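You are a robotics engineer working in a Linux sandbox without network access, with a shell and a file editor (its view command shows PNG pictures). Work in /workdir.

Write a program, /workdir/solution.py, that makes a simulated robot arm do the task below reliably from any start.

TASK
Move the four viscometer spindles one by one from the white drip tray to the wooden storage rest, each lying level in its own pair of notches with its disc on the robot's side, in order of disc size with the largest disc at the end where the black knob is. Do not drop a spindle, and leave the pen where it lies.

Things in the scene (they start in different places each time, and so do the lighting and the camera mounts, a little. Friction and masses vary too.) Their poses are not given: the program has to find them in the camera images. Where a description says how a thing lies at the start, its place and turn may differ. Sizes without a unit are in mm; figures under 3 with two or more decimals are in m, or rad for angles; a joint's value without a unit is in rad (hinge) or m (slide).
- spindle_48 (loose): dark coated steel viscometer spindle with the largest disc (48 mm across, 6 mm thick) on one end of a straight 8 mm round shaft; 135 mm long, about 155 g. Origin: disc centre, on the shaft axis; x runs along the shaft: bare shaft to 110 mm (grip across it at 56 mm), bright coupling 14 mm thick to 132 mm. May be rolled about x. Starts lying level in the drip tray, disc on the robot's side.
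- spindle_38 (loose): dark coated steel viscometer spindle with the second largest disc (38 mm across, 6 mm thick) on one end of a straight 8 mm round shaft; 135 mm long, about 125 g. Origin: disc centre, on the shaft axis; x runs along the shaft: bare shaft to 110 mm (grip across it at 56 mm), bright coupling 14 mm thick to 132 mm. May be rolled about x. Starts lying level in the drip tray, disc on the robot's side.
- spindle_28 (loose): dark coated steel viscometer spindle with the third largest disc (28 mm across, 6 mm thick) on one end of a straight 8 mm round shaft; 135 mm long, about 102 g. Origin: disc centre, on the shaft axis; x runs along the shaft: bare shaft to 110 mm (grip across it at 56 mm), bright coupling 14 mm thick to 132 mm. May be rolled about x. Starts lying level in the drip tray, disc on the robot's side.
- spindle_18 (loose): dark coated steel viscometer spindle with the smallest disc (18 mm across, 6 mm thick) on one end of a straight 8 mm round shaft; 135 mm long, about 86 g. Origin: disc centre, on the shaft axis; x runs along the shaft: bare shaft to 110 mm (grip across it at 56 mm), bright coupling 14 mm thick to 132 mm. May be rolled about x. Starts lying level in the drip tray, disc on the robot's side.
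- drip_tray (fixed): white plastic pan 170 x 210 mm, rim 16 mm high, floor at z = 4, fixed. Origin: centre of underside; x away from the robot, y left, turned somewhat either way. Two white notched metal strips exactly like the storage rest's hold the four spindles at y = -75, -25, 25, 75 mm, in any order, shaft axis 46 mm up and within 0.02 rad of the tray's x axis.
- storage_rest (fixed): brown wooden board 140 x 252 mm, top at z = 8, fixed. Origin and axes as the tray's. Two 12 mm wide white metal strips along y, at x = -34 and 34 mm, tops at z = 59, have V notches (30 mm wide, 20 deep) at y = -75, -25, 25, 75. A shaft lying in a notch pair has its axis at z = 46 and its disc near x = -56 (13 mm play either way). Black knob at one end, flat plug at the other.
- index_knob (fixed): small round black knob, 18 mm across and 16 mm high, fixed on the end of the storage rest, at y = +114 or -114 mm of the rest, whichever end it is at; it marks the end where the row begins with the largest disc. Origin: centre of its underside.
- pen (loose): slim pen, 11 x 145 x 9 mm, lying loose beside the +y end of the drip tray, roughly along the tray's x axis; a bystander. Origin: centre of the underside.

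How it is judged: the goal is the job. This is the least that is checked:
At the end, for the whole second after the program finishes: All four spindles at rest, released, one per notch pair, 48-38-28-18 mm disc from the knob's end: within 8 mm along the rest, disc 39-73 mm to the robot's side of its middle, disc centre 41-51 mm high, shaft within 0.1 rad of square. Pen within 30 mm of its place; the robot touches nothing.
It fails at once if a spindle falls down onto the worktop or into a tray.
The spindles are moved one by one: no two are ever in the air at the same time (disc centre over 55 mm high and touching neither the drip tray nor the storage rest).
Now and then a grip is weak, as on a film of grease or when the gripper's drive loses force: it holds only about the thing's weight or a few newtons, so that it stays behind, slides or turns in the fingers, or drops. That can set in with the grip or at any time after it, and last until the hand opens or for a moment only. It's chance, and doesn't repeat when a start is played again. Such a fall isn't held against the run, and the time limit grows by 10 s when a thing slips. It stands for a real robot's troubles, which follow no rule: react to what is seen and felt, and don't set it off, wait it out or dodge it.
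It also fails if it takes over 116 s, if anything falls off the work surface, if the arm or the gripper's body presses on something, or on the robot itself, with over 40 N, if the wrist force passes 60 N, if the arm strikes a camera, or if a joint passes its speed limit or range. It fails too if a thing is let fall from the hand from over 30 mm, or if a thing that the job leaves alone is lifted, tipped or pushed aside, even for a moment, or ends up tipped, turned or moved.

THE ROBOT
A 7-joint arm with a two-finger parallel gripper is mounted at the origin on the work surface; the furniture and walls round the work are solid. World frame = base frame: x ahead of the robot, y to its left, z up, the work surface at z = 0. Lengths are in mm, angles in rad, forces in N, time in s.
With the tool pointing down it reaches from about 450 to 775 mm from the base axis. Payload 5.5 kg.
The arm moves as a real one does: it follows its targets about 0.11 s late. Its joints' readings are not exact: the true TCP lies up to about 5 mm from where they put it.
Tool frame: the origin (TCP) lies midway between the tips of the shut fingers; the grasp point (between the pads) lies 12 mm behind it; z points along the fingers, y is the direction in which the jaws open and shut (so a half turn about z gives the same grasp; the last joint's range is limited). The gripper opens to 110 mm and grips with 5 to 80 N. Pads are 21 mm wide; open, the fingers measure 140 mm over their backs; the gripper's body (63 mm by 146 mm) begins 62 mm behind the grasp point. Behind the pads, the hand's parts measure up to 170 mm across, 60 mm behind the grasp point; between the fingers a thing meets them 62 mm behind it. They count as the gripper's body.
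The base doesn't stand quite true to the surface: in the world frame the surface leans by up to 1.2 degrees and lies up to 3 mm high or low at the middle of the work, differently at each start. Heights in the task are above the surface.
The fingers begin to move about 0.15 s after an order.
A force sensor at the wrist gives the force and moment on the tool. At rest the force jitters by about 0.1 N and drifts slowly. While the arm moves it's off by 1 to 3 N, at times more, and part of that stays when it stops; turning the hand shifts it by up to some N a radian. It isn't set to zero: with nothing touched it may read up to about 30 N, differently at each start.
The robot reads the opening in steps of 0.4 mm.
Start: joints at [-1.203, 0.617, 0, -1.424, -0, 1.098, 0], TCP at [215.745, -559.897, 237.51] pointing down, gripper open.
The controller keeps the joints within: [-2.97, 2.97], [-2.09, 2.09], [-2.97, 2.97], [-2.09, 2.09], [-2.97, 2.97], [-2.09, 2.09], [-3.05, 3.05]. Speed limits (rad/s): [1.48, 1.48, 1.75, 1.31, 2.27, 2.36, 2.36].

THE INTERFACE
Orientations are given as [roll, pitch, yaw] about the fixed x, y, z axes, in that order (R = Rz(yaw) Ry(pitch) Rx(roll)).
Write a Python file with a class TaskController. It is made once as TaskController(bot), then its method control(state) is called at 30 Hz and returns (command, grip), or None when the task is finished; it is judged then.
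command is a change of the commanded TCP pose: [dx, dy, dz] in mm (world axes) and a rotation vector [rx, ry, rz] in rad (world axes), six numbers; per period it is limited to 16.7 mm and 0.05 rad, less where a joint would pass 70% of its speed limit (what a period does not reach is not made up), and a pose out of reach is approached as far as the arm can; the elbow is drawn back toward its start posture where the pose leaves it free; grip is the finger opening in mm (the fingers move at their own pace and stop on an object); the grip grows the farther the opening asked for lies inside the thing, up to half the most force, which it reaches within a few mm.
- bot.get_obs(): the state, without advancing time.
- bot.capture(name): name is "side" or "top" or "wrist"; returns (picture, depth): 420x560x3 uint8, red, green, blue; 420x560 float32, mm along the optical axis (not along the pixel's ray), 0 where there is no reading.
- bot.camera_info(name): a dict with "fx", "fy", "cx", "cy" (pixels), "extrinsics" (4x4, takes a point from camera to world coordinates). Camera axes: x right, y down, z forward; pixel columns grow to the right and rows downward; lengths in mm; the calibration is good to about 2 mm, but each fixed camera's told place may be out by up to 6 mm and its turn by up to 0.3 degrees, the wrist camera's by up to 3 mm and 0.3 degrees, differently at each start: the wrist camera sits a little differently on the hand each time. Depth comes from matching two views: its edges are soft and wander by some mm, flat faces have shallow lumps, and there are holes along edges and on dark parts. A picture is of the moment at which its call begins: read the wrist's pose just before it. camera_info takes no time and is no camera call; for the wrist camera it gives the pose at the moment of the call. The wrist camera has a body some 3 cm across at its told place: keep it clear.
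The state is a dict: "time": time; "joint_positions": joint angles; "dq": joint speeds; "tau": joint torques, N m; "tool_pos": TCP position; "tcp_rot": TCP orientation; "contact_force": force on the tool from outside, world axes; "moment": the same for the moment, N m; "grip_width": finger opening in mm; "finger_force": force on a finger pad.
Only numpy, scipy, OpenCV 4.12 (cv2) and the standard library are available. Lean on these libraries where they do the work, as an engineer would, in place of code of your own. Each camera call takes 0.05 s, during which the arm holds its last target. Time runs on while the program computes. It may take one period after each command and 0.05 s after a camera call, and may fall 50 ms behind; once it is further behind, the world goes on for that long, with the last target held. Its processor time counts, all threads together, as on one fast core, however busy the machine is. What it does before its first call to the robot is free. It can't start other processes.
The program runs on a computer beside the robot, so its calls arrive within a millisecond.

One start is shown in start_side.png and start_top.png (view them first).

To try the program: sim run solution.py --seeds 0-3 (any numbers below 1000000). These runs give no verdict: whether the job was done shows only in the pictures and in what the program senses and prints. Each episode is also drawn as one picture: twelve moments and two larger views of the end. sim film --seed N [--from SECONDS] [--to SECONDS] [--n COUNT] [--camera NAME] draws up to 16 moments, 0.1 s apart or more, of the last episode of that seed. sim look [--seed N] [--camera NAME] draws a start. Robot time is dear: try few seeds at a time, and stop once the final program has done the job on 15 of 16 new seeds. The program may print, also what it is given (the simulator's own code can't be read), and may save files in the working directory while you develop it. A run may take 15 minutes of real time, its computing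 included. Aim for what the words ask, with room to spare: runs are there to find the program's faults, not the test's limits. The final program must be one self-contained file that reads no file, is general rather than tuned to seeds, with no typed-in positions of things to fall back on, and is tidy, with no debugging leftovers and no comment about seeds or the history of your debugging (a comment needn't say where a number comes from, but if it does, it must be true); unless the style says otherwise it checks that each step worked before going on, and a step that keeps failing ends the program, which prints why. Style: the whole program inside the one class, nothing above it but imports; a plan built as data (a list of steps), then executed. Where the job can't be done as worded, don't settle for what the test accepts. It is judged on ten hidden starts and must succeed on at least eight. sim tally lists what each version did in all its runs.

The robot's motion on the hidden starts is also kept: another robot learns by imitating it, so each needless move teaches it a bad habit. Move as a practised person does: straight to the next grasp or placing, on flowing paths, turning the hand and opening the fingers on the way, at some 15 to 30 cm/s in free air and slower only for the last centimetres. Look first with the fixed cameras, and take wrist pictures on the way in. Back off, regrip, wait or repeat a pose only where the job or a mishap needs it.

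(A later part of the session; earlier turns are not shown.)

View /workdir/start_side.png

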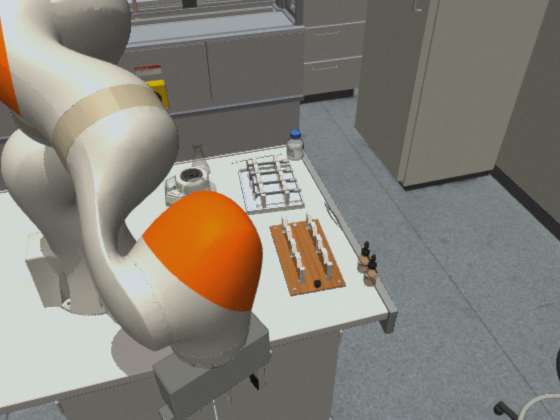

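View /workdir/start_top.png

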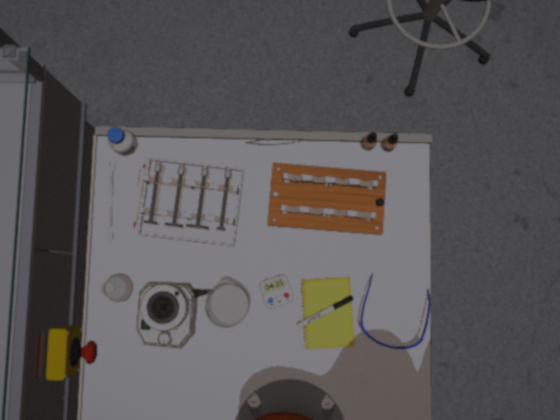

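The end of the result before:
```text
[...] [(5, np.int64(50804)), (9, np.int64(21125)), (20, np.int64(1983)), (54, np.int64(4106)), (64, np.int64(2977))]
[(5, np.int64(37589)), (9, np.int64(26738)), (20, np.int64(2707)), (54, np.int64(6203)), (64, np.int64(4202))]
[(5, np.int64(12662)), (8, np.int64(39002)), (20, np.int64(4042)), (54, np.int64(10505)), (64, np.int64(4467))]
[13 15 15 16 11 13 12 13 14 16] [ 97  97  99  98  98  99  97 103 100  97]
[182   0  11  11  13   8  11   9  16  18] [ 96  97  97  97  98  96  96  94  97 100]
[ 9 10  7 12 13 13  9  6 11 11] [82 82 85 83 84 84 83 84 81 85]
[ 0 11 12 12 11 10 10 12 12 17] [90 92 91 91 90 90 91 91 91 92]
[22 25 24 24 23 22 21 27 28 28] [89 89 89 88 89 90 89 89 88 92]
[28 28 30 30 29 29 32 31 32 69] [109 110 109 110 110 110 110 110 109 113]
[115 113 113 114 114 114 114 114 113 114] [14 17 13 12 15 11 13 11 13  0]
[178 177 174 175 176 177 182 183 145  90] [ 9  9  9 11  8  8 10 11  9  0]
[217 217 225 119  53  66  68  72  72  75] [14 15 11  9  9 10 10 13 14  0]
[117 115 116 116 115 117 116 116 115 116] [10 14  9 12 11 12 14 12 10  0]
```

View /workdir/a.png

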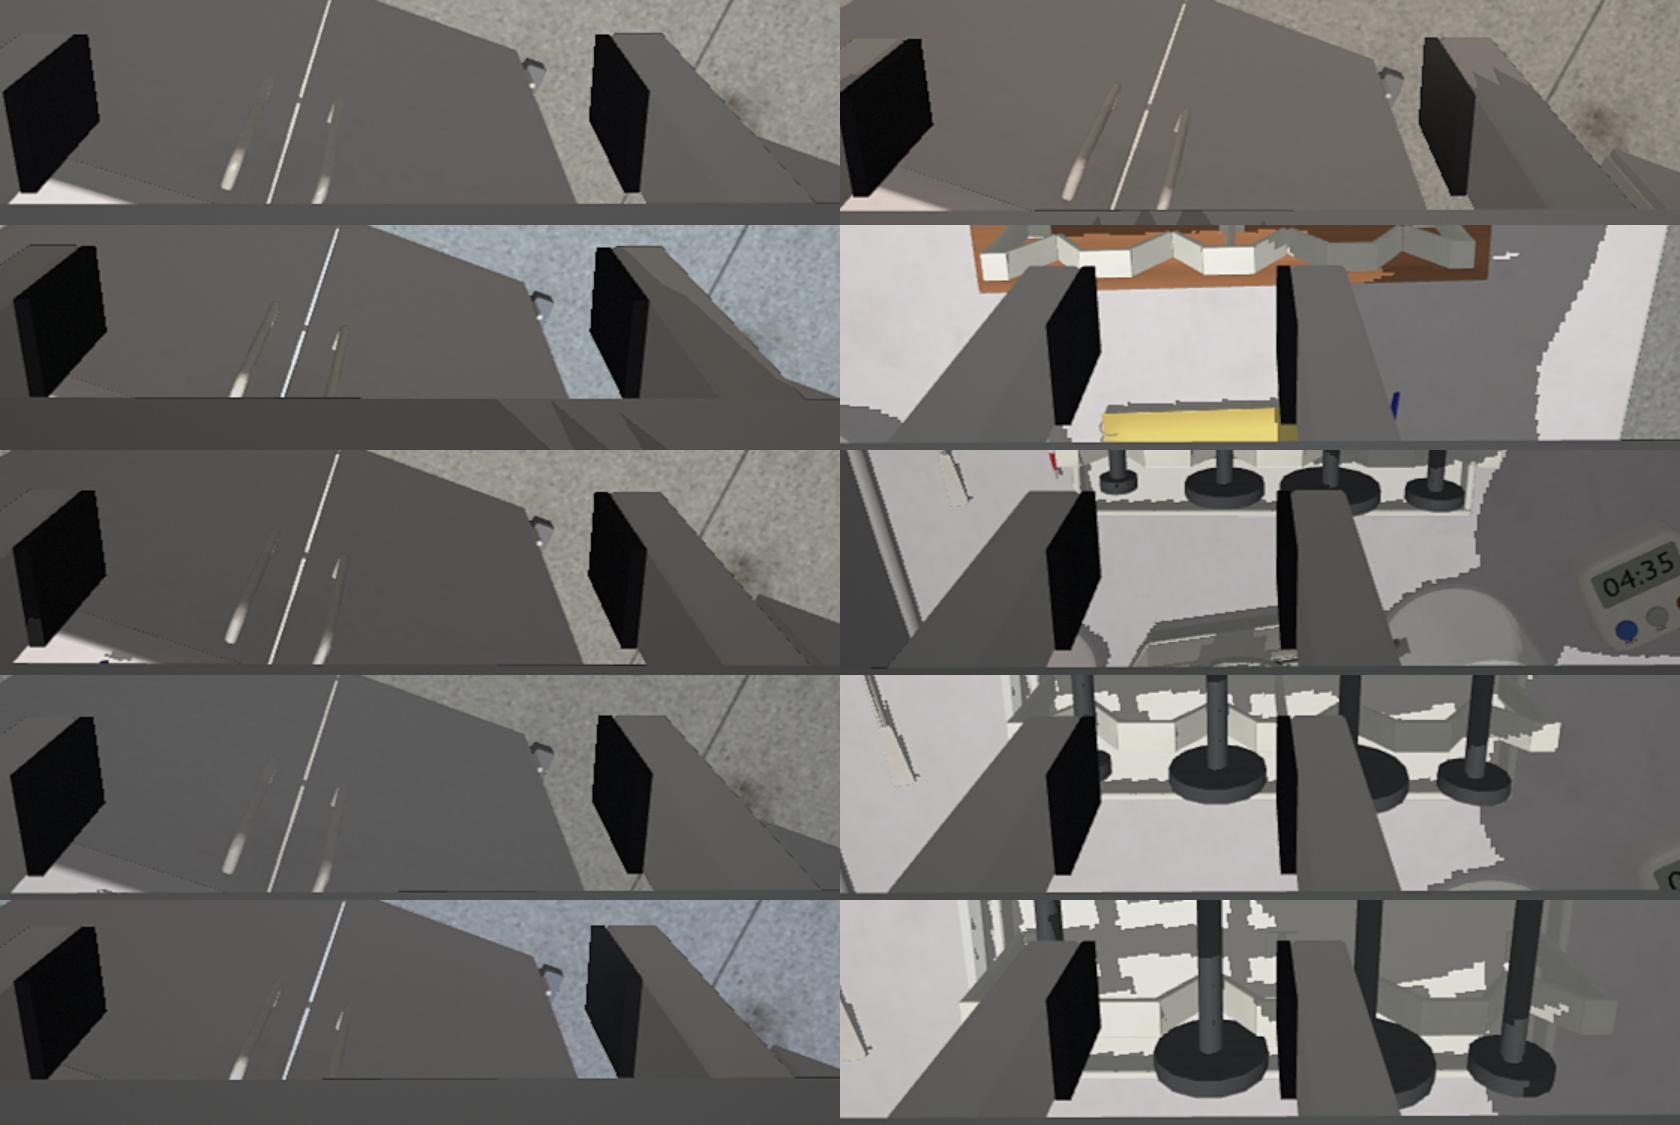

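```bash
cd /workdir; cat > solution.py <<'E'
from collections import deque
from itertools import product
from types import SimpleNamespace

import cv2
import numpy as np
from scipy.optimize import least_squares
from scipy.spatial.transform import Rotation


class TaskController:
    """Moves four viscometer spindles from the drip tray to the storage rest.

    The top camera finds the two racks, the knob and the order of the discs.
    From that a plan is built, a list of (step, spindle), and executed. Steps
    are generators that yield one command per period; wrist pictures taken on
    the way aim and check them. A step that goes wrong raises Mishap, and the
    plan is built anew from what is then seen.

    Frames are 4x4 matrices, lengths mm. The hand frame sits at the TCP, with
    x toward the wrist camera, y along the jaws and z up the fingers; a hand
    pose is [x, y, z, roll, pitch, yaw] of that frame. A spindle's "lie" is
    the 2x3 array (disc centre, unit vector toward the coupling).
    """

    class Mishap(Exception):
        """A step did not have the effect it should."""

    RATE = 30
    TOOL_TO_HAND = np.diag([-1.0, 1.0, -1.0])

    DISCS = (48, 38, 28, 18)
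    NOTCHES = (-75.0, -25.0, 25.0, 75.0)
    STRIP_X, STRIP_TOP, SHAFT_Z = 34.0, 59.0, 46.0
    GRIP_AT = 56.0        # along the shaft, from the disc

    OPENING = 36.0        # the fingers fit between neighbouring shafts
    BITE = 15.0           # of the shaft axis above the fingertips
    TRAVEL_Z = 108.0      # of the empty hand above the surface
    SEARCH_Z = 175.0
    MIN_RADIUS = 450.0
    SPEED = 270.0
    BUMP_FORCE = 14.0
    MAX_TRIES = 5

    def __init__(self, bot):
        self.bot = bot
        self.rng = np.random.default_rng(0)
        self.probes = {size: self.probe_points(size) for size in self.DISCS}
        self.state = None
        self.pose = None                  # commanded hand pose
        self.queue = np.zeros((0, 6))     # its changes in the coming periods
        self.grip = self.OPENING
        self.forces = deque(maxlen=25)
        self.camera_shift = None
        self.tray = self.rest = None
        self.notch_for = {}
        self.spindles = []
        self.held = None                  # lie of the held spindle, hand frame
        self.program = self.execute()

    def control(self, state):
        self.state = state
        self.forces.append(state["contact_force"])
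        if self.pose is None:
            self.pose = self.measured_pose()
        return next(self.program, None)

    # ------------------------------------------------------------------ plan

    def build_plan(self):
        """Steps for all spindles still to move: strays first, then by size."""
        todo = sorted((s for s in self.spindles if not s.stored),
                      key=lambda s: (s.notch is not None, -s.size))
        steps = (self.reach, self.grasp, self.lift, self.carry, self.lay, self.withdraw)
        return [(step, spindle) for spindle in todo for step in steps]

    def execute(self):
        try:
            self.survey()
        except self.Mishap as why:
            print(f"Stopping: {why}.")
            return
        plan = self.build_plan()
        while plan:
            step, spindle = plan.pop(0)
            try:
                yield from step(spindle)
            except self.Mishap as why:
                print(f"{self.state['time']:.1f} s, {step.__name__} "
                      f"of the {spindle.size} mm spindle: {why}.")
                yield from self.halt()
                yield from self.wait(20)
                self.look()
                return
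        yield from self.finish()
        print("All four spindles lie in the storage rest.")

    # ----------------------------------------------------------------- steps

    def reach(self, spindle):
        """Fly to the spindle, sight it on the way in and straddle its shaft."""
        above = self.grasp_pose(spindle.lie, self.GRIP_AT, self.BITE)
        above[2] += self.TRAVEL_Z - self.SHAFT_Z + self.BITE
        self.head_for(above)
        yield from self.follow(until=lambda: self.distance_to(above) < 45)
        view = self.look()
        self.refit_rack(view, self.tray)
        yield self.advance()
        found = self.match(view, self.lies_in_notch(self.tray, spindle.notch), self.DISCS)
        if found is None:
            raise self.Mishap("it is not where it was last seen")
        self.relabel(spindle, found.size)
        spindle.lie = found.lie
        yield from self.descend(self.grasp_pose(spindle.lie, self.GRIP_AT, self.BITE))

    def grasp(self, spindle):
        """Close on the shaft, giving way sideways so that it is not wedged."""
        free = self.usual_force()
        jaws = self.frame_of(self.pose)[:3, 1]
        self.grip = min(self.grip, 16.0)
        firm = 0
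        for _ in range(self.RATE + 10):
            self.grip = max(self.grip - 1.5, 0.0)
            push = (self.state["contact_force"] - free) @ jaws
            if abs(push) > 3:
                self.nudge(jaws * np.clip(0.012 * push, -0.4, 0.4))
            yield self.advance()
            firm = firm + 1 if self.state["finger_force"] > 25 else 0
            if firm >= 2 and self.grip == 0:
                break
        if not 5 < self.state["grip_width"] < 10.5:
            raise self.Mishap("the fingers did not close on the shaft")
        if not firm:
            raise self.Mishap("the grip is weak")
        self.held = self.lie_in(self.frame_of(self.measured_pose()), spindle.lie)

    def lift(self, spindle):
        """Raise the spindle and see that it comes along."""
        start = self.pose[2]
        top = self.pose.copy()
        top[2] = max(self.carry_height(spindle, top), start + 25)
        self.head_for(top, speed=170)
        yield from self.follow(until=lambda: self.state["tool_pos"][2] > top[2] - 42)
        self.sight_held(self.look(), spindle)

    def carry(self, spindle):
        """Fly to the spindle's notch, sighting rest and spindle on the way in."""
        notch = self.notch_for[spindle.size]
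        above = self.laying_pose(self.rest, notch)
        above[2] = self.carry_height(spindle, above)
        self.head_for(above)
        yield from self.follow(until=lambda: self.distance_to(above) < 40)
        view = self.look()
        self.refit_rack(view, self.rest)
        yield self.advance()
        self.sight_held(view, spindle)

    def lay(self, spindle):
        """Lower the shaft until the notches bear it, and let go."""
        seat = self.laying_pose(self.rest, self.notch_for[spindle.size])
        free = self.usual_force()
        yield from self.descend(seat + [0, 0, 1.5, 0, 0, 0])
        for _ in range(24):
            force = self.state["contact_force"] - free
            if force[2] > 3:
                break
            self.nudge([0, 0, -0.25])
            yield self.advance()
        else:
            raise self.Mishap("the notches were not felt")
        yield from self.release()

    def withdraw(self, spindle):
        """Rise from the rest, seeing on the way that the spindle lies right."""
        start = self.pose[2]
        top = self.pose.copy()
        top[2] = self.rest.frame[2, 3] + self.TRAVEL_Z
        self.head_for(top, speed=220)
        yield from self.follow(until=lambda: self.state["tool_pos"][2] > start + 14)
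        notch = self.notch_for[spindle.size]
        found = self.match(self.look(), self.lies_in_notch(self.rest, notch), [spindle.size])
        if found is None or not self.is_seated(found.lie, self.rest, notch):
            raise self.Mishap("it does not lie in its notches")
        spindle.lie, spindle.stored = found.lie, True

    # ------------------------------------------------------ grasping geometry

    def grasp_pose(self, lie, along, bite):
        axis = lie[1]
        pose = np.array([0, 0, 0, 0, -np.arcsin(axis[2]), np.arctan2(axis[1], axis[0])])
        pose[:3] = lie[0] + along * axis - bite * self.frame_of(pose)[:3, 2]
        return pose

    def laying_pose(self, rack, notch):
        """Hand pose that puts the held spindle level into a pair of notches."""
        seat = self.lies_in_notch(rack, notch, [0.0])[0]
        pose = self.grasp_pose(seat, 0, 0)
        pose[4] += np.arctan2(self.held[1, 2], self.held[1, 0])
        pose[:3] = seat[0] - self.frame_of(pose)[:3, :3] @ (self.held[0] * [1, 0, 1])
        return pose

    def carry_height(self, spindle, pose):
        """TCP height at which the held spindle clears the discs lying below."""
        disc, axis = self.held @ self.frame_of(pose)[:3, :3].T
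        lowest = min(disc[2] - spindle.size / 2, disc[2] + 132 * axis[2] - 7, 0)
        ground = max(self.tray.frame[2, 3], self.rest.frame[2, 3])
        return ground + self.SHAFT_Z + max(self.DISCS) / 2 + 12 - lowest

    def is_seated(self, lie, rack, notch):
        disc, axis = self.lie_in(rack.frame, lie)
        error = np.abs(disc - [-self.GRIP_AT, notch, self.SHAFT_Z])
        return bool(np.all(error < [15, 5, 4]) and axis[0] > np.cos(0.07))

    def relabel(self, spindle, size):
        """Believe the close view of a disc over the distant one."""
        other = next(s for s in self.spindles if s.size == size)
        if other.stored:
            raise self.Mishap("its disc looks like one already stored")
        other.size, spindle.size = spindle.size, size

    # ---------------------------------------------------------------- motion

    def goal(self):
        return self.pose + self.queue.sum(axis=0)

    def head_for(self, target, speed=SPEED, ramp=11):
        """Add a smooth stroke to the target; it blends with those under way."""
        start = self.goal()
        change = target - start
        seconds = max(np.linalg.norm(change[:3]) / speed, np.abs(change[3:]).max() / 0.9)
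        pace = np.convolve(np.ones(int(seconds * self.RATE) + 1), np.hanning(ramp + 2)[1:-1])
        share = np.r_[0, np.cumsum(pace)][:, None] / pace.sum()
        path = start + share * change
        # Bow outward where the straight line would pass too near the base.
        radii = np.hypot(path[:, 0], path[:, 1])
        nearest = radii.argmin()
        lack = min(self.MIN_RADIUS, radii[0], radii[-1]) - radii[nearest]
        if lack > 0:
            path[:, :2] += 4 * share * (1 - share) * lack * path[nearest, :2] / radii[nearest]
        self.enqueue(np.diff(path, axis=0))

    def enqueue(self, changes):
        missing = max(len(changes) - len(self.queue), 0)
        self.queue = np.pad(self.queue, ((0, missing), (0, 0)))
        self.queue[:len(changes)] += changes

    def nudge(self, shift):
        self.enqueue(np.r_[shift, 0, 0, 0][None])

    def advance(self):
        """The command for this period."""
        change = self.queue[:1].sum(axis=0)
        self.queue = self.queue[1:]
        before = Rotation.from_euler("xyz", self.pose[3:])
        self.pose = self.pose + change
        turn = Rotation.from_euler("xyz", self.pose[3:]) * before.inv()
        return np.r_[change[:3], turn.as_rotvec()], self.grip

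    def follow(self, until=lambda: False):
        """Run the queued strokes, watching for bumps and for an emptied hand."""
        while len(self.queue) and not until():
            yield self.advance()
            if self.held is not None and self.state["grip_width"] < 4:
                raise self.Mishap("it slipped out of the fingers")
            if np.linalg.norm(self.state["contact_force"] - self.usual_force()) > self.BUMP_FORCE:
                raise self.Mishap("the hand met something")

    def descend(self, target):
        """Line up above the target and come down, slowing for the last bit."""
        up = np.r_[self.frame_of(target)[:3, 2], 0, 0, 0]
        above = target + up * max(self.goal()[2] - target[2], 8) / up[2]
        self.head_for(above, ramp=7)
        yield from self.follow(until=lambda: len(self.queue) <= 8)
        self.head_for(target + 8 * up, speed=190, ramp=9)
        yield from self.follow(until=lambda: len(self.queue) <= 6)
        self.head_for(target, speed=45, ramp=7)
        yield from self.follow()

    def release(self):
        self.held = None
        self.grip = self.OPENING
        yield from self.halt()
        for _ in range(self.RATE):
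            if self.state["grip_width"] > 12:
                return
            yield self.advance()
        raise self.Mishap("the fingers did not open")

    def halt(self):
        """Drop all strokes and take back what the command is ahead of the arm."""
        self.queue = np.zeros((0, 6))
        self.nudge(np.clip(self.state["tool_pos"] - self.pose[:3], -5, 5))
        yield self.advance()

    def wait(self, periods):
        for _ in range(periods):
            yield self.advance()

    def finish(self):
        yield from self.follow()
        yield from self.wait(4)

    def usual_force(self):
        return np.median(self.forces, axis=0)

    def distance_to(self, pose):
        return np.linalg.norm(self.state["tool_pos"] - pose[:3])

    def measured_pose(self, state=None):
        state = state or self.state
        turn = Rotation.from_euler("xyz", state["tcp_rot"]).as_matrix() @ self.TOOL_TO_HAND
        return np.r_[state["tool_pos"], Rotation.from_matrix(turn).as_euler("xyz")]

    # ---------------------------------------------------------------- frames

    @staticmethod
    def frame_of(pose):
        frame = np.eye(4)
        frame[:3, :3] = Rotation.from_euler("xyz", pose[3:]).as_matrix()
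        frame[:3, 3] = pose[:3]
        return frame

    @staticmethod
    def to_world(frame, points):
        return np.asarray(points) @ frame[:3, :3].T + frame[:3, 3]

    @staticmethod
    def to_local(frame, points):
        return (points - frame[:3, 3]) @ frame[:3, :3]

    @staticmethod
    def lie_from(frame, lies):
        return lies @ frame[:3, :3].T + [frame[:3, 3], np.zeros(3)]

    @staticmethod
    def lie_in(frame, lies):
        return (lies - [frame[:3, 3], np.zeros(3)]) @ frame[:3, :3]

    # --------------------------------------------------------------- cameras

    def look(self, camera="wrist"):
        """Take a picture and turn it into world points, leaving out the hand."""
        hand = self.frame_of(self.measured_pose(self.bot.get_obs()))
        info = self.bot.camera_info(camera)
        picture, depth = self.bot.capture(camera)
        stride = 2 if camera == "wrist" else 1
        smooth = cv2.morphologyEx(depth, cv2.MORPH_GRADIENT, np.ones((3, 3))) < 0.04 * depth
        picture, depth, smooth = (a[::stride, ::stride] for a in (picture, depth, smooth))
        focal = np.array([info["fx"], info["fy"]]) / stride
        centre = np.array([info["cx"], info["cy"]]) / stride
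        rows, columns = np.indices(depth.shape)
        rays = np.dstack([(columns - centre[0]) / focal[0], (rows - centre[1]) / focal[1],
                          np.ones(depth.shape)])
        eye = np.array(info["extrinsics"], float)
        cloud = self.to_world(eye, rays * depth[..., None])
        valid = depth > 0
        if camera == "wrist":
            local = self.to_local(hand, cloud)
            if self.camera_shift is None:
                self.camera_shift = self.calibrate(local[valid])
            shift = hand[:3, :3] @ self.camera_shift
            eye[:3, 3] += shift
            cloud += shift
            x, y, z = np.moveaxis(local + self.camera_shift, -1, 0)
            fingers = (np.abs(x) < 14) & (z > -3) & (np.abs(y) > self.state["grip_width"] / 2 - 5)
            valid &= ~fingers & ~((np.abs(x) < 36) & (z > 68))
        grey = cv2.cvtColor(np.ascontiguousarray(picture), cv2.COLOR_RGB2HSV)[..., 2]
        sure = valid & smooth
        return SimpleNamespace(hand=hand, eye=eye, focal=focal, centre=centre, picture=picture,
                               grey=grey, depth=depth, cloud=cloud, valid=valid,
                               points=cloud[sure], shades=grey[sure])

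    def calibrate(self, points):
        """Error of the wrist camera's told place, from where it sees the fingers."""
        half = self.state["grip_width"] / 2
        points = points[(np.abs(points[:, 0]) < 20) & (points[:, 2] > -8) & (points[:, 2] < 45)]
        errors = []
        for side in (-1, 1):
            x, y, z = points[np.abs(side * points[:, 1] - half - 7) < 14].T
            middle = (np.abs(side * y - half - 7) < 3) & (z > 6) & (z < 30)
            if middle.sum() < 20:
                raise self.Mishap("the wrist camera does not show the fingers")
            front = np.median(x[middle])
            face = np.abs(x - front) < 1
            tip = np.percentile(z[face], 0.5)
            edges = np.percentile(y[face & (z > tip + 3) & (z < tip + 25)], [3, 97])
            errors.append([front - 11, edges.mean(), tip])
        return -np.clip(np.mean(errors, axis=0), -4.5, 4.5)

    def project(self, view, points):
        """Pixel coordinates and depth of world points."""
        local = self.to_local(view.eye, points)
        depth = np.maximum(local[..., 2], 1)
        return local[..., :2] / depth[..., None] * view.focal + view.centre, depth

    def rectify(self, view, image, frame, xs, ys, height):
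        """Resample an image on a level grid of a frame; rows run along x."""
        grid = np.stack(np.broadcast_arrays(xs[:, None], ys[None], height), axis=-1)
        pixels, _ = self.project(view, self.to_world(frame, grid))
        return cv2.remap(image.astype(np.float32), pixels.astype(np.float32), None,
                         cv2.INTER_LINEAR)

    # ----------------------------------------------------------------- racks

    def survey(self):
        """Find racks, knob and spindles in a picture of the top camera."""
        view = self.look("top")
        patch = np.arange(-4.0, 5.0, 2.0)

        def brownness(frame):
            colour = self.rectify(view, view.picture, frame, 4 * patch, 20 * patch, 8)
            return np.median(colour[..., 0] / (colour[..., 2] + 1))

        def end_shade(end):
            shade = self.rectify(view, view.grey, rest, np.arange(-12, 13, 2),
                                 114 * end + np.arange(-8, 9, 2), 18)
            return cv2.blur(shade, (5, 5)).min()

        tray, rest = sorted(self.find_strip_pairs(view), key=brownness)
        self.tray = SimpleNamespace(frame=tray, floor=4.0, sighted=False)
        self.rest = SimpleNamespace(frame=rest, floor=8.0, sighted=False)
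        knob_end = min((-1, 1), key=end_shade)
        self.notch_for = dict(zip(self.DISCS, self.NOTCHES[::-knob_end]))
        by_size = sorted(self.NOTCHES, key=lambda notch: -self.disc_width(view, notch))
        self.spindles = [
            SimpleNamespace(size=size, notch=notch, stored=False, tries=0,
                            lie=self.lies_in_notch(self.tray, notch, [0.0])[0])
            for size, notch in zip(self.DISCS, by_size)]

    def find_strip_pairs(self, view):
        """Frames of the two pairs of notched strips standing on the surface."""
        points = view.points[::23]
        radii = np.hypot(points[:, 0], points[:, 1])
        points = points[(np.abs(points[:, 2]) < 30) & (radii > 300) & (radii < 800)]
        design = np.c_[points[:, :2], np.ones(len(points))]
        plane = np.array([0, 0, np.median(points[:, 2])])
        for band in (15, 8, 5, 4, 3, 3):
            near = np.abs(design @ plane - points[:, 2]) < band
            plane = np.linalg.lstsq(design[near], points[near, 2], rcond=None)[0]
        surface = self.frame_of([0, 0, plane[2], plane[1], -plane[0], 0])

        height = self.to_local(surface, view.cloud)[..., 2]
        raised = np.where(view.valid, (height > 28) & (height < 75), 0.5)
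        xs, ys = np.arange(220, 900, 2), np.arange(-560, 560, 2)
        chart = self.rectify(view, raised, surface, xs, ys, 52)
        u, v = np.mgrid[-120:121:2, -120:121:2]
        yaws = np.arange(-0.5, 0.51, 0.04)
        scores = []
        for yaw in yaws:
            x = np.abs(u * np.cos(yaw) + v * np.sin(yaw))
            y = np.abs(v * np.cos(yaw) - u * np.sin(yaw))
            strips = (np.abs(x - self.STRIP_X) < 6) & (y < 100)
            around = (x < 60) & (y < 118) & ~strips
            template = strips / strips.sum() - around / around.sum()
            scores.append(cv2.matchTemplate(chart, template.astype(np.float32), cv2.TM_CCORR))
        scores = np.array(scores)
        frames = []
        for _ in range(2):
            k, i, j = np.unravel_index(scores.argmax(), scores.shape)
            if scores[k, i, j] < 0.4:
                raise self.Mishap("the top camera does not show both tray and rest")
            frames.append(surface @ self.frame_of([xs[i + 60], ys[j + 60], 0, 0, 0, yaws[k]]))
            scores[:, max(i - 60, 0):i + 60, max(j - 90, 0):j + 90] = 0
        return frames

    def disc_width(self, view, notch):
        """Rough width of the dark disc at a notch of the tray."""
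        shade = self.rectify(view, view.grey, self.tray.frame, np.arange(-74, -40),
                             notch + np.arange(-28, 29), self.SHAFT_Z + 4)
        dark, light = np.percentile(shade, [1, 85])
        _, blobs = cv2.connectedComponents((shade < 0.7 * dark + 0.3 * light).astype(np.uint8))
        own = np.bincount(blobs[:, 22:35].ravel(), minlength=2)[1:].argmax() + 1
        return np.sort((blobs == own).sum(axis=1))[-3:].mean()

    def strip_gap(self, y, z):
        """Signed distance from the notched top of a strip, in its own plane."""
        from_notch = np.abs(y % 50 - 25)
        top = self.STRIP_TOP - np.maximum(15 - from_notch, 0) * 4 / 3
        return (z - top) * np.where(from_notch < 15, 0.6, 1.0)

    def refit_rack(self, view, rack):
        """Fit a rack's floor and strips to a wrist picture."""
        local = self.to_local(rack.frame, view.points)
        x, y, z = np.abs(local[:, 0]), np.abs(local[:, 1]), local[:, 2]
        floor = self.thin(local[(x < 55) & (y < 85) & (np.abs(z - rack.floor) < 20)], 200)
        if len(floor) < 100:
            raise self.Mishap("the wrist camera does not show the rack")
        dz = np.median(floor[:, 2]) - rack.floor
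        high = self.thin(local[(x < 65) & (y < 125) & (np.abs(z - dz - 56) < 6)], 900)
        shifts = np.arange(-24.0, 24.5)[:, None]
        on_strip = np.abs(np.abs(high[:, 0] - shifts) - self.STRIP_X) < 7.5
        best = on_strip.sum(axis=1).argmax()
        dx = shifts[best, 0]
        strips = high[np.abs(np.abs(high[:, 0] - dx) - self.STRIP_X) < 10]
        if len(strips) < 100:
            raise self.Mishap("the wrist camera does not show the strips")
        across = strips[:, 1] - shifts
        misfit = np.minimum(np.abs(self.strip_gap(across, strips[:, 2] - dz)), 3)
        dy = shifts[np.where(np.abs(across) < 102, misfit, 3).sum(axis=1).argmin(), 0]

        def residuals(pose):
            frame = self.frame_of(pose)
            x, y, z = self.to_local(frame, strips).T
            return np.r_[self.strip_gap(y, z), 0.12 * (np.abs(x) - self.STRIP_X),
                         self.to_local(frame, floor)[:, 2] - rack.floor]

        fit = least_squares(residuals, [dx, dy, dz, 0, 0, 0], loss="cauchy",
                            x_scale=[1, 1, 1, 0.01, 0.01, 0.01], ftol=1e-3, max_nfev=10)
        before = rack.frame[:3, 3]
        rack.frame, rack.sighted = rack.frame @ self.frame_of(fit.x), True
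        if not self.rest.sighted:
            # The top camera's error is much the same at both racks.
            self.rest.frame[:3, 3] += rack.frame[:3, 3] - before

    @staticmethod
    def thin(points, count):
        return points[np.linspace(0, len(points) - 1, min(count, len(points))).astype(int)]

    # -------------------------------------------------------------- spindles

    @staticmethod
    def probe_points(size):
        """Points just inside a spindle, in its own frame."""
        shaft = [(x, 0, 0) for x in range(6, 132, 4)]
        coupling = [(x, y, 0) for x in (112, 117, 122) for y in (-5, 5)]
        disc = [(0, (size / 2 - 2.5) * np.cos(a), (size / 2 - 2.5) * np.sin(a))
                for a in np.linspace(-0.4, np.pi + 0.4, 14)]
        return np.array(shaft + coupling + disc)

    @staticmethod
    def spindle_gap(points, lie, size):
        """Signed distance of points from the surface of a spindle."""
        offset = points - lie[..., :1, :]
        along = (offset @ lie[..., 1, :, None])[..., 0]
        out = np.sqrt(np.maximum(np.einsum("...i,...i", offset, offset) - along ** 2, 0))
        gap = np.inf
        for middle, half, radius in ((0, 3, size / 2), (56, 56, 4), (117, 7, 7), (124, 8, 5.5)):
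            a, r = np.abs(along - middle) - half, out - radius
            outside = np.sqrt(np.maximum(a, 0) ** 2 + np.maximum(r, 0) ** 2)
            gap = np.minimum(gap, outside + np.minimum(np.maximum(a, r), 0))
        return gap

    def lies_in_notch(self, rack, notch, slides=range(-16, 17, 2)):
        lies = [[[slide - self.GRIP_AT, notch, self.SHAFT_Z], [1, 0, 0]] for slide in slides]
        return self.lie_from(rack.frame, np.array(lies))

    def evidence(self, view, lies, size):
        """Per lie: how many probe points the picture confirms, and sees through."""
        axes = lies[:, 1]
        sides = np.cross(view.eye[:3, 3] - lies[:, 0], axes)
        sides /= np.linalg.norm(sides, axis=1, keepdims=True)
        bases = np.stack([axes, sides, np.cross(axes, sides)], axis=1)
        pixels, depth = self.project(view, lies[:, :1] + self.probes[size] @ bases)
        pixels = np.rint(pixels).astype(int)
        inside = np.clip(pixels, 0, np.array(view.depth.shape[::-1]) - 1)
        at = inside[..., 1], inside[..., 0]
        known = view.valid[at] & (inside == pixels).all(axis=-1)
        on_surface = np.abs(self.spindle_gap(view.cloud[at], lies, size)) < 2.2
        through = ~on_surface & (view.depth[at] > depth)
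        return (known & on_surface).sum(axis=1), (known & through).sum(axis=1)

    def match(self, view, lies, sizes, least=16):
        """The best of the guessed lies and sizes, refined; None if none holds."""
        scores = np.array([np.subtract(*self.evidence(view, lies, size)) for size in sizes])
        i, j = np.unravel_index(scores.argmax(), scores.shape)
        lie = self.refine(view, lies[j], sizes[i])
        counts = np.array([self.evidence(view, lie[None], size) for size in sizes])[..., 0]
        i = (counts[:, 0] - counts[:, 1]).argmax()
        confirmed, refuted = counts[i]
        if confirmed < least or refuted > 0.25 * confirmed:
            return None
        return SimpleNamespace(lie=lie, size=sizes[i], score=confirmed - refuted)

    def refine(self, view, lie, size):
        """Fit a spindle to the points that lie near a guess."""
        middle = lie[0] + 66 * lie[1]
        points = view.points[np.abs(view.points[:, 2] - middle[2]) < 70 * abs(lie[1, 2]) + 27]
        points = self.thin(points[self.spindle_gap(points, lie, size) < 3], 400)
        if len(points) < 30:
            return lie
        normals = np.linalg.svd(lie[1:])[2][1:]

        def moved(change):
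            axis = lie[1] + change[3:] @ normals / 50
            axis /= np.linalg.norm(axis)
            return np.array([middle + change[:3] - 66 * axis, axis])

        fit = least_squares(lambda c: np.r_[self.spindle_gap(points, moved(c), size), 0.2 * c],
                            np.zeros(5), loss="cauchy", f_scale=0.8, ftol=1e-3, max_nfev=12)
        return moved(fit.x)

    def sight_held(self, view, spindle):
        """Update how the spindle lies in the fingers."""
        found = self.match(view, self.lie_from(view.hand, self.held[None]), [spindle.size])
        if found is None:
            turn, bite, along = (a.ravel() for a in np.meshgrid(
                np.arange(-1.6, 1.6, 0.06), np.arange(3.0, 20.0, 4.0), np.arange(16.0, 100.0, 5.0)))
            axes = np.c_[np.cos(turn), 0 * turn, np.sin(turn)]
            lies = np.stack([bite[:, None] * [0, 0, 1] - along[:, None] * axes, axes], axis=1)
            found = self.match(view, self.lie_from(view.hand, lies), [spindle.size], least=10)
        if found is None:
            raise self.Mishap("it cannot be seen in the fingers")
        self.held = self.lie_in(view.hand, found.lie)
E
cat > dev_tail.py <<'E'

import pickle, time
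np.set_printoptions(precision=2,suppress=True,linewidth=200)
Base=TaskController
class Rec:
    def __init__(s,bot): s.b=bot;s.pics=[]
    def get_obs(s): s.o=s.b.get_obs();return s.o
    def camera_info(s,n): s.i=s.b.camera_info(n);return s.i
    def capture(s,n):
        r=s.b.capture(n);s.pics.append((s.o,s.i)+tuple(r));return r
class TaskController(Base):
    def __init__(s,bot):
        Base.__init__(s,Rec(bot));s.log=[];s.txt=[];s.inj={}
    def say(s,*a): s.txt.append((s.state['time'],a))
    def control(s,st):
        try: r=Base.control(s,st)
        except Exception:
            import traceback;print(traceback.format_exc());r=None
        s.log.append((st,s.pose.copy(),s.grip))
        if r is not None and 'inject' in globals(): r=inject(s,st,r)
        big=np.linalg.norm(st['contact_force']-s.log[0][0]['contact_force'])>45
        if r is None or big or st['time']>114:
            k='d/r_%d'%(s.bot.pics[0][1]['extrinsics'][0,3]*1000);print(k)
            pickle.dump((s.log,s.bot.pics),open(k+'.pkl','wb'))
            open(k+'.txt','w').write(''.join('%.2f '%t+' '.join(map(str,a))+'\n' for t,a in s.txt))
        return r
    def calibrate(s,p):
        r=Base.calibrate(s,p);s.say('cal',r);return r
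    def refit_rack(s,v,r):
        b=r.frame.copy();Base.refit_rack(s,v,r);d=np.linalg.inv(b)@r.frame
        s.say('rack',r.floor,d[:3,3],Rotation.from_matrix(d[:3,:3]).as_rotvec()*100)
    def match(s,v,l,z,**k):
        r=Base.match(s,v,l,z,**k)
        if r is None: s.say('match none',len(l));return r
        rk=min((s.tray,s.rest),key=lambda q:np.linalg.norm(q.frame[:3,3]-r.lie[0]))
        q=s.lie_in(v.hand if s.held is not None else rk.frame,r.lie)
        s.say('match',len(l),'hand' if s.held is not None else rk.floor,r.size,r.score,q[0],q[1]*100);return r
    def relabel(s,sp,z):
        if sp.size!=z: print('RELABEL',sp.size,z)
        return Base.relabel(s,sp,z)
E
cat solution.py dev_tail.py > dev.py; sim run dev.py --seeds 0-1; tail -n 40 d/r_*.txt
```

```text
seed 0: ran (23.87 s, 0.09 s of it while the program computed)
  peaks (forces smoothed over 0.04 s; joint_speed as a share of its limit): {'wrist_N': 9.86, 'joint_speed': 0.47}
  printed:
    RELABEL 48 18
    RELABEL 48 18
    21.8 s, reach of the 48 mm spindle: its disc looks like one already stored.
    d/r_328266
seed 1: ran (10.5 s, 0.12 s of it while the program computed)
  peaks (forces smoothed over 0.04 s; joint_speed as a share of its limit): {'wrist_N': 11.15, 'joint_speed': 0.39}
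  printed:
    RELABEL 48 38
    RELABEL 48 38
    8.4 s, reach of the 48 mm spindle: its disc looks like one already stored.
    d/r_350122
seed 0 drawn, picture: /workdir/pics/film_10_0.png
seed 1 drawn, picture: /workdir/pics/film_10_1.png
2 run
==> d/r_328266.txt <==
3.24 cal [ 0.61  1.61 -2.52]
3.24 rack 4.0 [-1.57 -0.67 -8.33] [ 0.03 -0.05  2.42]
3.33 match 17 4.0 18 41 [-57.15 -25.1   45.58] [100.     0.33   0.01]
4.99 match 1 hand 18 23 [-55.39   0.13  14.96] [100.     0.2    0.05]
6.47 rack 8.0 [-1.97 -2.69  0.15] [-0.    0.24  1.27]
6.56 match 1 hand 18 23 [-55.38   0.68  14.84] [100.    -0.25   0.1 ]
8.19 match 17 8.0 18 34 [-55.83 -74.66  45.68] [100.    -0.12   0.07]
9.88 rack 4.0 [0.11 0.51 0.23] [0.11 0.26 0.02]
9.96 match 17 4.0 38 37 [-55.37  24.37  45.78] [100.     0.67  -0.12]
11.62 match 1 hand 38 23 [-55.58   0.3   14.85] [100.    -0.1   -0.01]
12.91 rack 8.0 [ 0.57  0.6  -0.12] [ 0.1  -0.17 -0.09]
12.99 match 1 hand 38 25 [-54.76  -0.68   4.51] [98.81  1.18 15.34]
14.66 match 17 8.0 38 36 [-56.19  24.82  45.97] [100.    -0.06  -0.33]
15.57 rack 4.0 [-0.16 -0.49 -0.12] [-0.13 -0.21 -0.2 ]
15.66 match 17 4.0 28 33 [-59.6  -74.44  45.93] [100.    -0.21  -0.37]
17.32 match 1 hand 28 24 [-54.5   -0.23  14.81] [100.     0.67  -0.02]
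18.44 rack 8.0 [-0.16 -0.07  0.02] [ 0.07  0.09 -0.08]
18.52 match 1 hand 28 23 [-55.07  -0.13  14.55] [100.     0.5    0.23]
20.09 match 17 8.0 28 34 [-55.52 -25.39  45.71] [100.     0.3   -0.07]
21.74 rack 4.0 [0.23 0.79 0.01] [ 0.21 -0.11  0.1 ]
21.82 match 17 4.0 18 36 [-53.01  74.18  45.54] [100.     0.9   -0.13]

==> d/r_350122.txt <==
2.20 cal [ 0.34 -1.46 -1.62]
2.20 rack 4.0 [  0.79 -11.16   2.79] [-0.56  0.42  0.47]
2.28 match 17 4.0 38 50 [-58.37 -24.83  45.82] [100.     0.04  -0.29]
3.92 match 1 hand 38 22 [-55.71  -0.62  14.67] [99.99  0.94  0.98]
5.40 rack 8.0 [ 3.41  2.46 -1.05] [-0.47  0.1  -0.9 ]
5.48 match 1 hand 38 22 [-55.05  -0.08  15.06] [100.     0.48   0.53]
7.08 match 17 8.0 38 33 [-57.19 -24.6   46.06] [100.    -0.16  -0.32]
8.37 rack 4.0 [0.73 0.47 0.35] [ 0.08 -0.03 -0.05]
8.45 match 17 4.0 38 43 [-52.9   24.67  45.82] [100.     0.12  -0.27]
```

```bash
cd /workdir; cat > off.py <<'E'
import pickle,numpy as np,cv2
from solution import TaskController
np.set_printoptions(precision=2,suppress=True,linewidth=200)
class Fake:
    def get_obs(s): return s.p[0]
    def camera_info(s,n): return s.p[1]
    def capture(s,n): return s.p[2],s.p[3]
def setp(c,p): c.bot.p=p;c.state=p[0];c.pose=c.measured_pose()
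def load(k):
    log,pics=pickle.load(open('d/r_%s.pkl'%k,'rb'));c=TaskController(Fake());setp(c,pics[0]);c.survey();return c,log,pics
def view(c,p): setp(c,p);return c.look()
def sheet(ims,f='a.png',n=3):
    ims=list(ims)
    while len(ims)%n: ims.append(ims[0]*0)
    cv2.imwrite(f,np.vstack([np.hstack(ims[i:i+n]) for i in range(0,len(ims),n)])[...,::-1])
def trace(log,a,b,n=1):
    f=log[0][0]['contact_force']
    for st,p,g in log[::n]:
        if a<=st['time']<=b: print('%.2f'%st['time'],st['tool_pos'],p[:3]-st['tool_pos'],st['contact_force']-f,'%.1f %.1f %.1f'%(g,st['grip_width'],st['finger_force']))
E
cat > t.py <<'E'
from off import *
ims=[]
for k in (328266,350122):
    c,log,pics=load(k);v=view(c,pics[1]);c.refit_rack(v,c.tray);print([(s.size,s.notch) for s in c.spindles])
    f=c.match(v,c.lies_in_notch(c.tray,c.spindles[0].notch),c.DISCS)
    print([c.evidence(v,f.lie[None],z) for z in c.DISCS])
    g=c.spindle_gap(v.cloud.reshape(-1,3),f.lie,48).reshape(v.depth.shape)
    h=cv2.applyColorMap(np.clip(g*20+128,0,255).astype('u1'),cv2.COLORMAP_TURBO);h[~v.valid]=0
    ims+=[pics[1][2],cv2.resize(h[...,::-1],None,fx=2,fy=2,interpolation=0),pics[7 if k==328266 else 4][2]]
    if k==328266: trace(log,9.8,14.8,2)
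sheet(ims)
E
python3 t.py
```

View /workdir/a.png

```text
[(48, -25.0), (38, 25.0), (28, -75.0), (18, 75.0)]
[(array([40]), array([0])), (array([37]), array([0])), (array([37]), array([0])), (array([41]), array([0]))]
9.81 [475.72 186.27 120.26] [-0.93 34.38  1.02] [-1.86 -0.76  0.06] 36.0 35.9 0.0
9.88 [475.4  203.43 120.77] [-0.82 28.88  0.87] [-2.1   0.51  0.14] 36.0 35.9 0.0
9.99 [474.76 224.32 121.38] [-0.4  13.94 -0.2 ] [-2.46  0.35 -0.59] 36.0 35.9 0.0
10.06 [474.58 231.61 121.44] [-0.68  8.26 -3.9 ] [-1.14  1.63  0.71] 36.0 35.9 0.0
10.12 [474.37 236.85 120.32] [ -0.92   3.05 -10.99] [-1.28  1.81  1.26] 36.0 35.9 0.0
10.19 [474.03 239.09 116.17] [ -0.74   0.8  -18.1 ] [-1.88  0.97  2.32] 36.0 35.9 0.0
10.26 [473.75 239.77 108.35] [ -0.53   0.13 -22.18] [-2.64 -0.16  1.15] 36.0 35.9 0.0
10.32 [473.56 239.89  97.97] [ -0.39   0.02 -23.71] [-1.53 -0.35  0.76] 36.0 35.9 0.0
10.39 [473.38 239.97  86.52] [ -0.27  -0.05 -24.04] [-1.78 -0.03 -0.49] 36.0 35.9 0.0
10.46 [473.29 239.97  74.77] [ -0.23  -0.05 -22.42] [-1.52 -0.23 -0.65] 36.0 35.9 0.0
10.53 [473.18 239.96  63.42] [ -0.15  -0.03 -17.74] [-1.86 -0.81 -0.67] 36.0 35.9 0.0
10.59 [472.99 239.93  53.86] [  0.02   0.01 -11.96] [-1.49 -0.29 -1.23] 36.0 35.9 0.0
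10.66 [472.94 239.9   47.19] [ 0.05  0.03 -7.97] [-1.05 -1.25 -0.79] 36.0 35.9 0.0
10.72 [472.88 239.91  42.74] [ 0.1   0.03 -5.47] [-1.79 -0.8  -0.44] 36.0 35.9 0.0
10.79 [472.9  239.89  39.72] [ 0.08  0.04 -3.16] [-2.39 -0.92 -0.42] 36.0 35.9 0.0
10.86 [472.9  239.91  37.81] [ 0.08  0.02 -1.3 ] [-1.87 -0.5  -0.35] 14.5 35.9 0.0
10.93 [472.89 239.9   36.91] [ 0.09  0.03 -0.4 ] [-1.91 -0.43 -0.48] 11.5 35.9 0.0
10.99 [472.93 239.93  36.63] [ 0.05  0.01 -0.12] [-1.93 -0.13 -0.36] 8.5 35.9 0.0
11.06 [472.95 239.94  36.54] [ 0.03 -0.01 -0.03] [-1.6  -0.7  -0.18] 5.5 27.0 0.0
11.12 [472.96 239.94  36.51] [ 0.02  0.   -0.  ] [-1.72 -0.49 -0.2 ] 2.5 15.2 0.0
11.19 [472.96 239.94  36.49] [ 0.02 -0.    0.02] [-1.87 -0.3  -0.09] 0.0 10.0 0.0
11.26 [472.99 240.07  36.52] [-0.01 -0.13 -0.01] [-1.79  0.58 -0.19] 0.0 7.0 40.0
11.32 [472.99 240.05  36.53] [-0.01 -0.12  0.33] [-1.87  1.07 -0.23] 0.0 7.0 40.0
11.39 [472.97 240.03  36.6 ] [ 0.01 -0.09  2.43] [-1.68  0.86 -1.02] 0.0 7.0 40.0
11.46 [472.92 239.96  37.33] [ 0.06 -0.03  7.17] [-1.37 -0.71 -2.68] 0.0 7.0 40.0
11.53 [472.82 239.87  39.93] [ 0.16  0.07 13.34] [-1.9  -0.53 -3.43] 0.0 7.0 40.0
11.59 [472.77 239.84  45.43] [ 0.21  0.09 18.44] [-2.02 -0.14 -2.75] 0.0 7.0 40.0
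11.71 [473.08 239.99  59.21] [-0.1  -0.63 15.24] [-0.97 -0.3   0.14] 0.0 7.0 40.0
11.78 [472.94 239.79  65.75] [ 0.06 -4.   17.47] [-1.8  -0.23 -2.66] 0.0 7.0 40.0
11.84 [472.91 238.63  74.17] [  0.13 -11.83  14.54] [-2.1   0.54 -1.13] 0.0 7.0 40.0
11.91 [473.03 234.41  81.97] [  0.08 -22.01   8.92] [-1.24  2.34  0.58] 0.0 7.0 40.0
11.97 [473.18 225.39  87.27] [  0.01 -30.4    4.  ] [-1.61  1.59 -0.14] 0.0 7.0 40.0
12.04 [473.34 211.72  89.9 ] [ -0.06 -34.71   1.39] [-2.06  1.15 -0.72] 0.0 7.0 29.9
12.11 [473.47 195.18  90.85] [ -0.11 -36.15   0.46] [-1.49 -0.02 -0.78] 0.0 7.4 11.7
12.18 [473.56 177.61  91.15] [ -0.11 -36.55   0.19] [-1.6  -0.44 -1.95] 0.0 7.0 40.0
12.24 [473.64 159.75  91.25] [ -0.11 -36.68   0.1 ] [-1.78  0.19 -1.52] 0.0 7.0 40.0
12.31 [473.75 141.78  91.31] [ -0.13 -36.68   0.07] [-1.64 -0.49 -1.33] 0.0 7.0 40.0
12.38 [473.83 123.8   91.32] [ -0.13 -36.68   0.08] [-2.15 -0.26 -2.04] 0.0 7.0 40.0
12.44 [473.89 105.84  91.34] [ -0.11 -36.7    0.08] [-2.74  0.27 -0.82] 0.0 7.0 40.0
12.51 [473.98  87.88  91.37] [ -0.11 -36.71   0.07] [-2.26  0.77 -1.94] 0.0 7.0 40.0
12.57 [474.06  69.91  91.39] [ -0.11 -36.73   0.07] [-1.8   0.41 -1.39] 0.0 7.0 40.0
12.64 [474.14  51.95  91.41] [ -0.11 -36.74   0.07] [-2.34 -0.11 -0.9 ] 0.0 7.0 40.0
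12.71 [474.23  33.98  91.42] [ -0.11 -36.76   0.08] [-2.09 -1.26 -0.97] 0.0 7.0 40.0
12.78 [474.37  16.03  91.48] [ -0.17 -36.68   0.05] [-2.02 -0.35 -2.09] 0.0 7.0 40.0
12.84 [474.4   -1.93  91.48] [ -0.12 -35.     0.06] [-2.78 -0.68 -1.13] 0.0 7.0 40.0
12.91 [474.45 -19.43  91.49] [ -0.12 -29.38   0.06] [-1.94 -1.97 -1.77] 0.0 7.0 40.0
13.03 [474.36 -40.67  91.51] [  0.22 -14.21   0.05] [-1.99 -1.68 -1.48] 0.0 7.0 40.0
13.09 [474.36 -48.07  91.51] [ 1.38 -8.33  0.05] [-2.63 -1.76 -1.55] 0.0 7.0 40.0
13.16 [474.62 -53.34  91.51] [ 3.06 -2.85 -0.58] [-3.7  -2.6  -1.09] 0.0 7.0 40.0
13.22 [475.72 -55.47  91.32] [ 3.44 -0.45 -4.01] [-3.84 -2.22 -0.51] 0.0 7.0 40.0
13.29 [477.58 -55.97  90.03] [  1.47   0.14 -10.83] [-1.59 -1.17  0.16] 0.0 7.0 40.0
13.36 [479.02 -55.91  85.89] [ -1.46  -0.02 -17.78] [ 0.41 -0.69  0.86] 0.0 7.0 40.0
13.43 [479.03 -55.83  78.15] [ -3.18  -0.22 -21.15] [-0.    0.03  0.6 ] 0.0 7.0 40.0
13.49 [477.75 -55.88  68.03] [ -3.2   -0.26 -19.39] [-2.12 -0.37 -1.36] 0.0 7.0 40.0
13.56 [476.07 -55.99  58.  ] [ -2.29  -0.21 -14.3 ] [-2.24 -0.98 -2.58] 0.0 7.0 40.0
13.62 [474.7  -56.08  50.1 ] [-1.38 -0.15 -9.41] [-2.5  -1.09 -3.21] 0.0 7.0 40.0
13.69 [473.84 -56.14  44.82] [-0.88 -0.12 -6.5 ] [-1.86 -0.36 -1.91] 0.0 7.0 40.0
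13.76 [473.3  -56.19  41.25] [-0.54 -0.08 -4.25] [-1.86 -0.79 -1.87] 0.0 7.0 40.0
13.82 [472.92 -56.22  38.8 ] [-0.21 -0.05 -2.06] [-2.3  -0.79 -1.63] 0.0 7.0 40.0
13.89 [472.72 -56.26  37.45] [-0.01 -0.02 -1.21] [-2.12 -0.4  -1.5 ] 0.0 7.0 40.0
13.96 [472.67 -56.26  36.77] [ 0.04 -0.02 -1.03] [-2.83 -0.61 -0.51] 0.0 7.0 40.0
14.03 [472.68 -56.25  36.24] [ 0.03 -0.02 -1.  ] [-2.27 -0.85 -0.75] 0.0 7.0 40.0
14.09 [472.68 -56.31  35.74] [ 0.03  0.03 -1.  ] [-2.22 -2.14  0.98] 0.0 7.0 40.0
14.16 [472.75 -56.49  35.33] [-0.05  0.1   0.21] [-1.76 -5.63  4.67] 36.0 7.0 40.0
14.22 [472.71 -56.56  35.33] [-0.01  0.18  0.21] [-1.94 -3.38  0.86] 36.0 7.0 40.0
14.29 [472.72 -56.53  35.46] [-0.02  0.15  0.07] [-2.1  -0.62  0.52] 36.0 8.5 0.0
14.36 [472.71 -56.4   35.51] [-0.    0.01  0.45] [-2.29 -0.67  0.15] 36.0 25.5 0.0
14.43 [472.67 -56.37  35.62] [ 0.03 -0.02  3.03] [-2.11 -0.75 -0.28] 36.0 33.3 0.0
14.49 [472.62 -56.36  36.56] [ 0.09 -0.03  8.84] [-1.93 -0.63 -0.99] 36.0 35.5 0.0
14.56 [472.55 -56.36  39.83] [ 0.16 -0.03 16.39] [-2.04 -1.11 -1.98] 36.0 35.9 0.0
14.62 [472.5  -56.35  46.63] [ 0.2  -0.04 22.65] [-2.16 -1.2  -2.21] 36.0 35.9 0.0
14.74 [472.87 -56.42  63.58] [-0.21  0.58 19.17] [-1.29 -1.26  1.16] 36.0 35.9 0.0
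[(48, -25.0), (38, 25.0), (28, 75.0), (18, -75.0)]
[(array([49]), array([0])), (array([50]), array([0])), (array([42]), array([0])), (array([45]), array([0]))]
```

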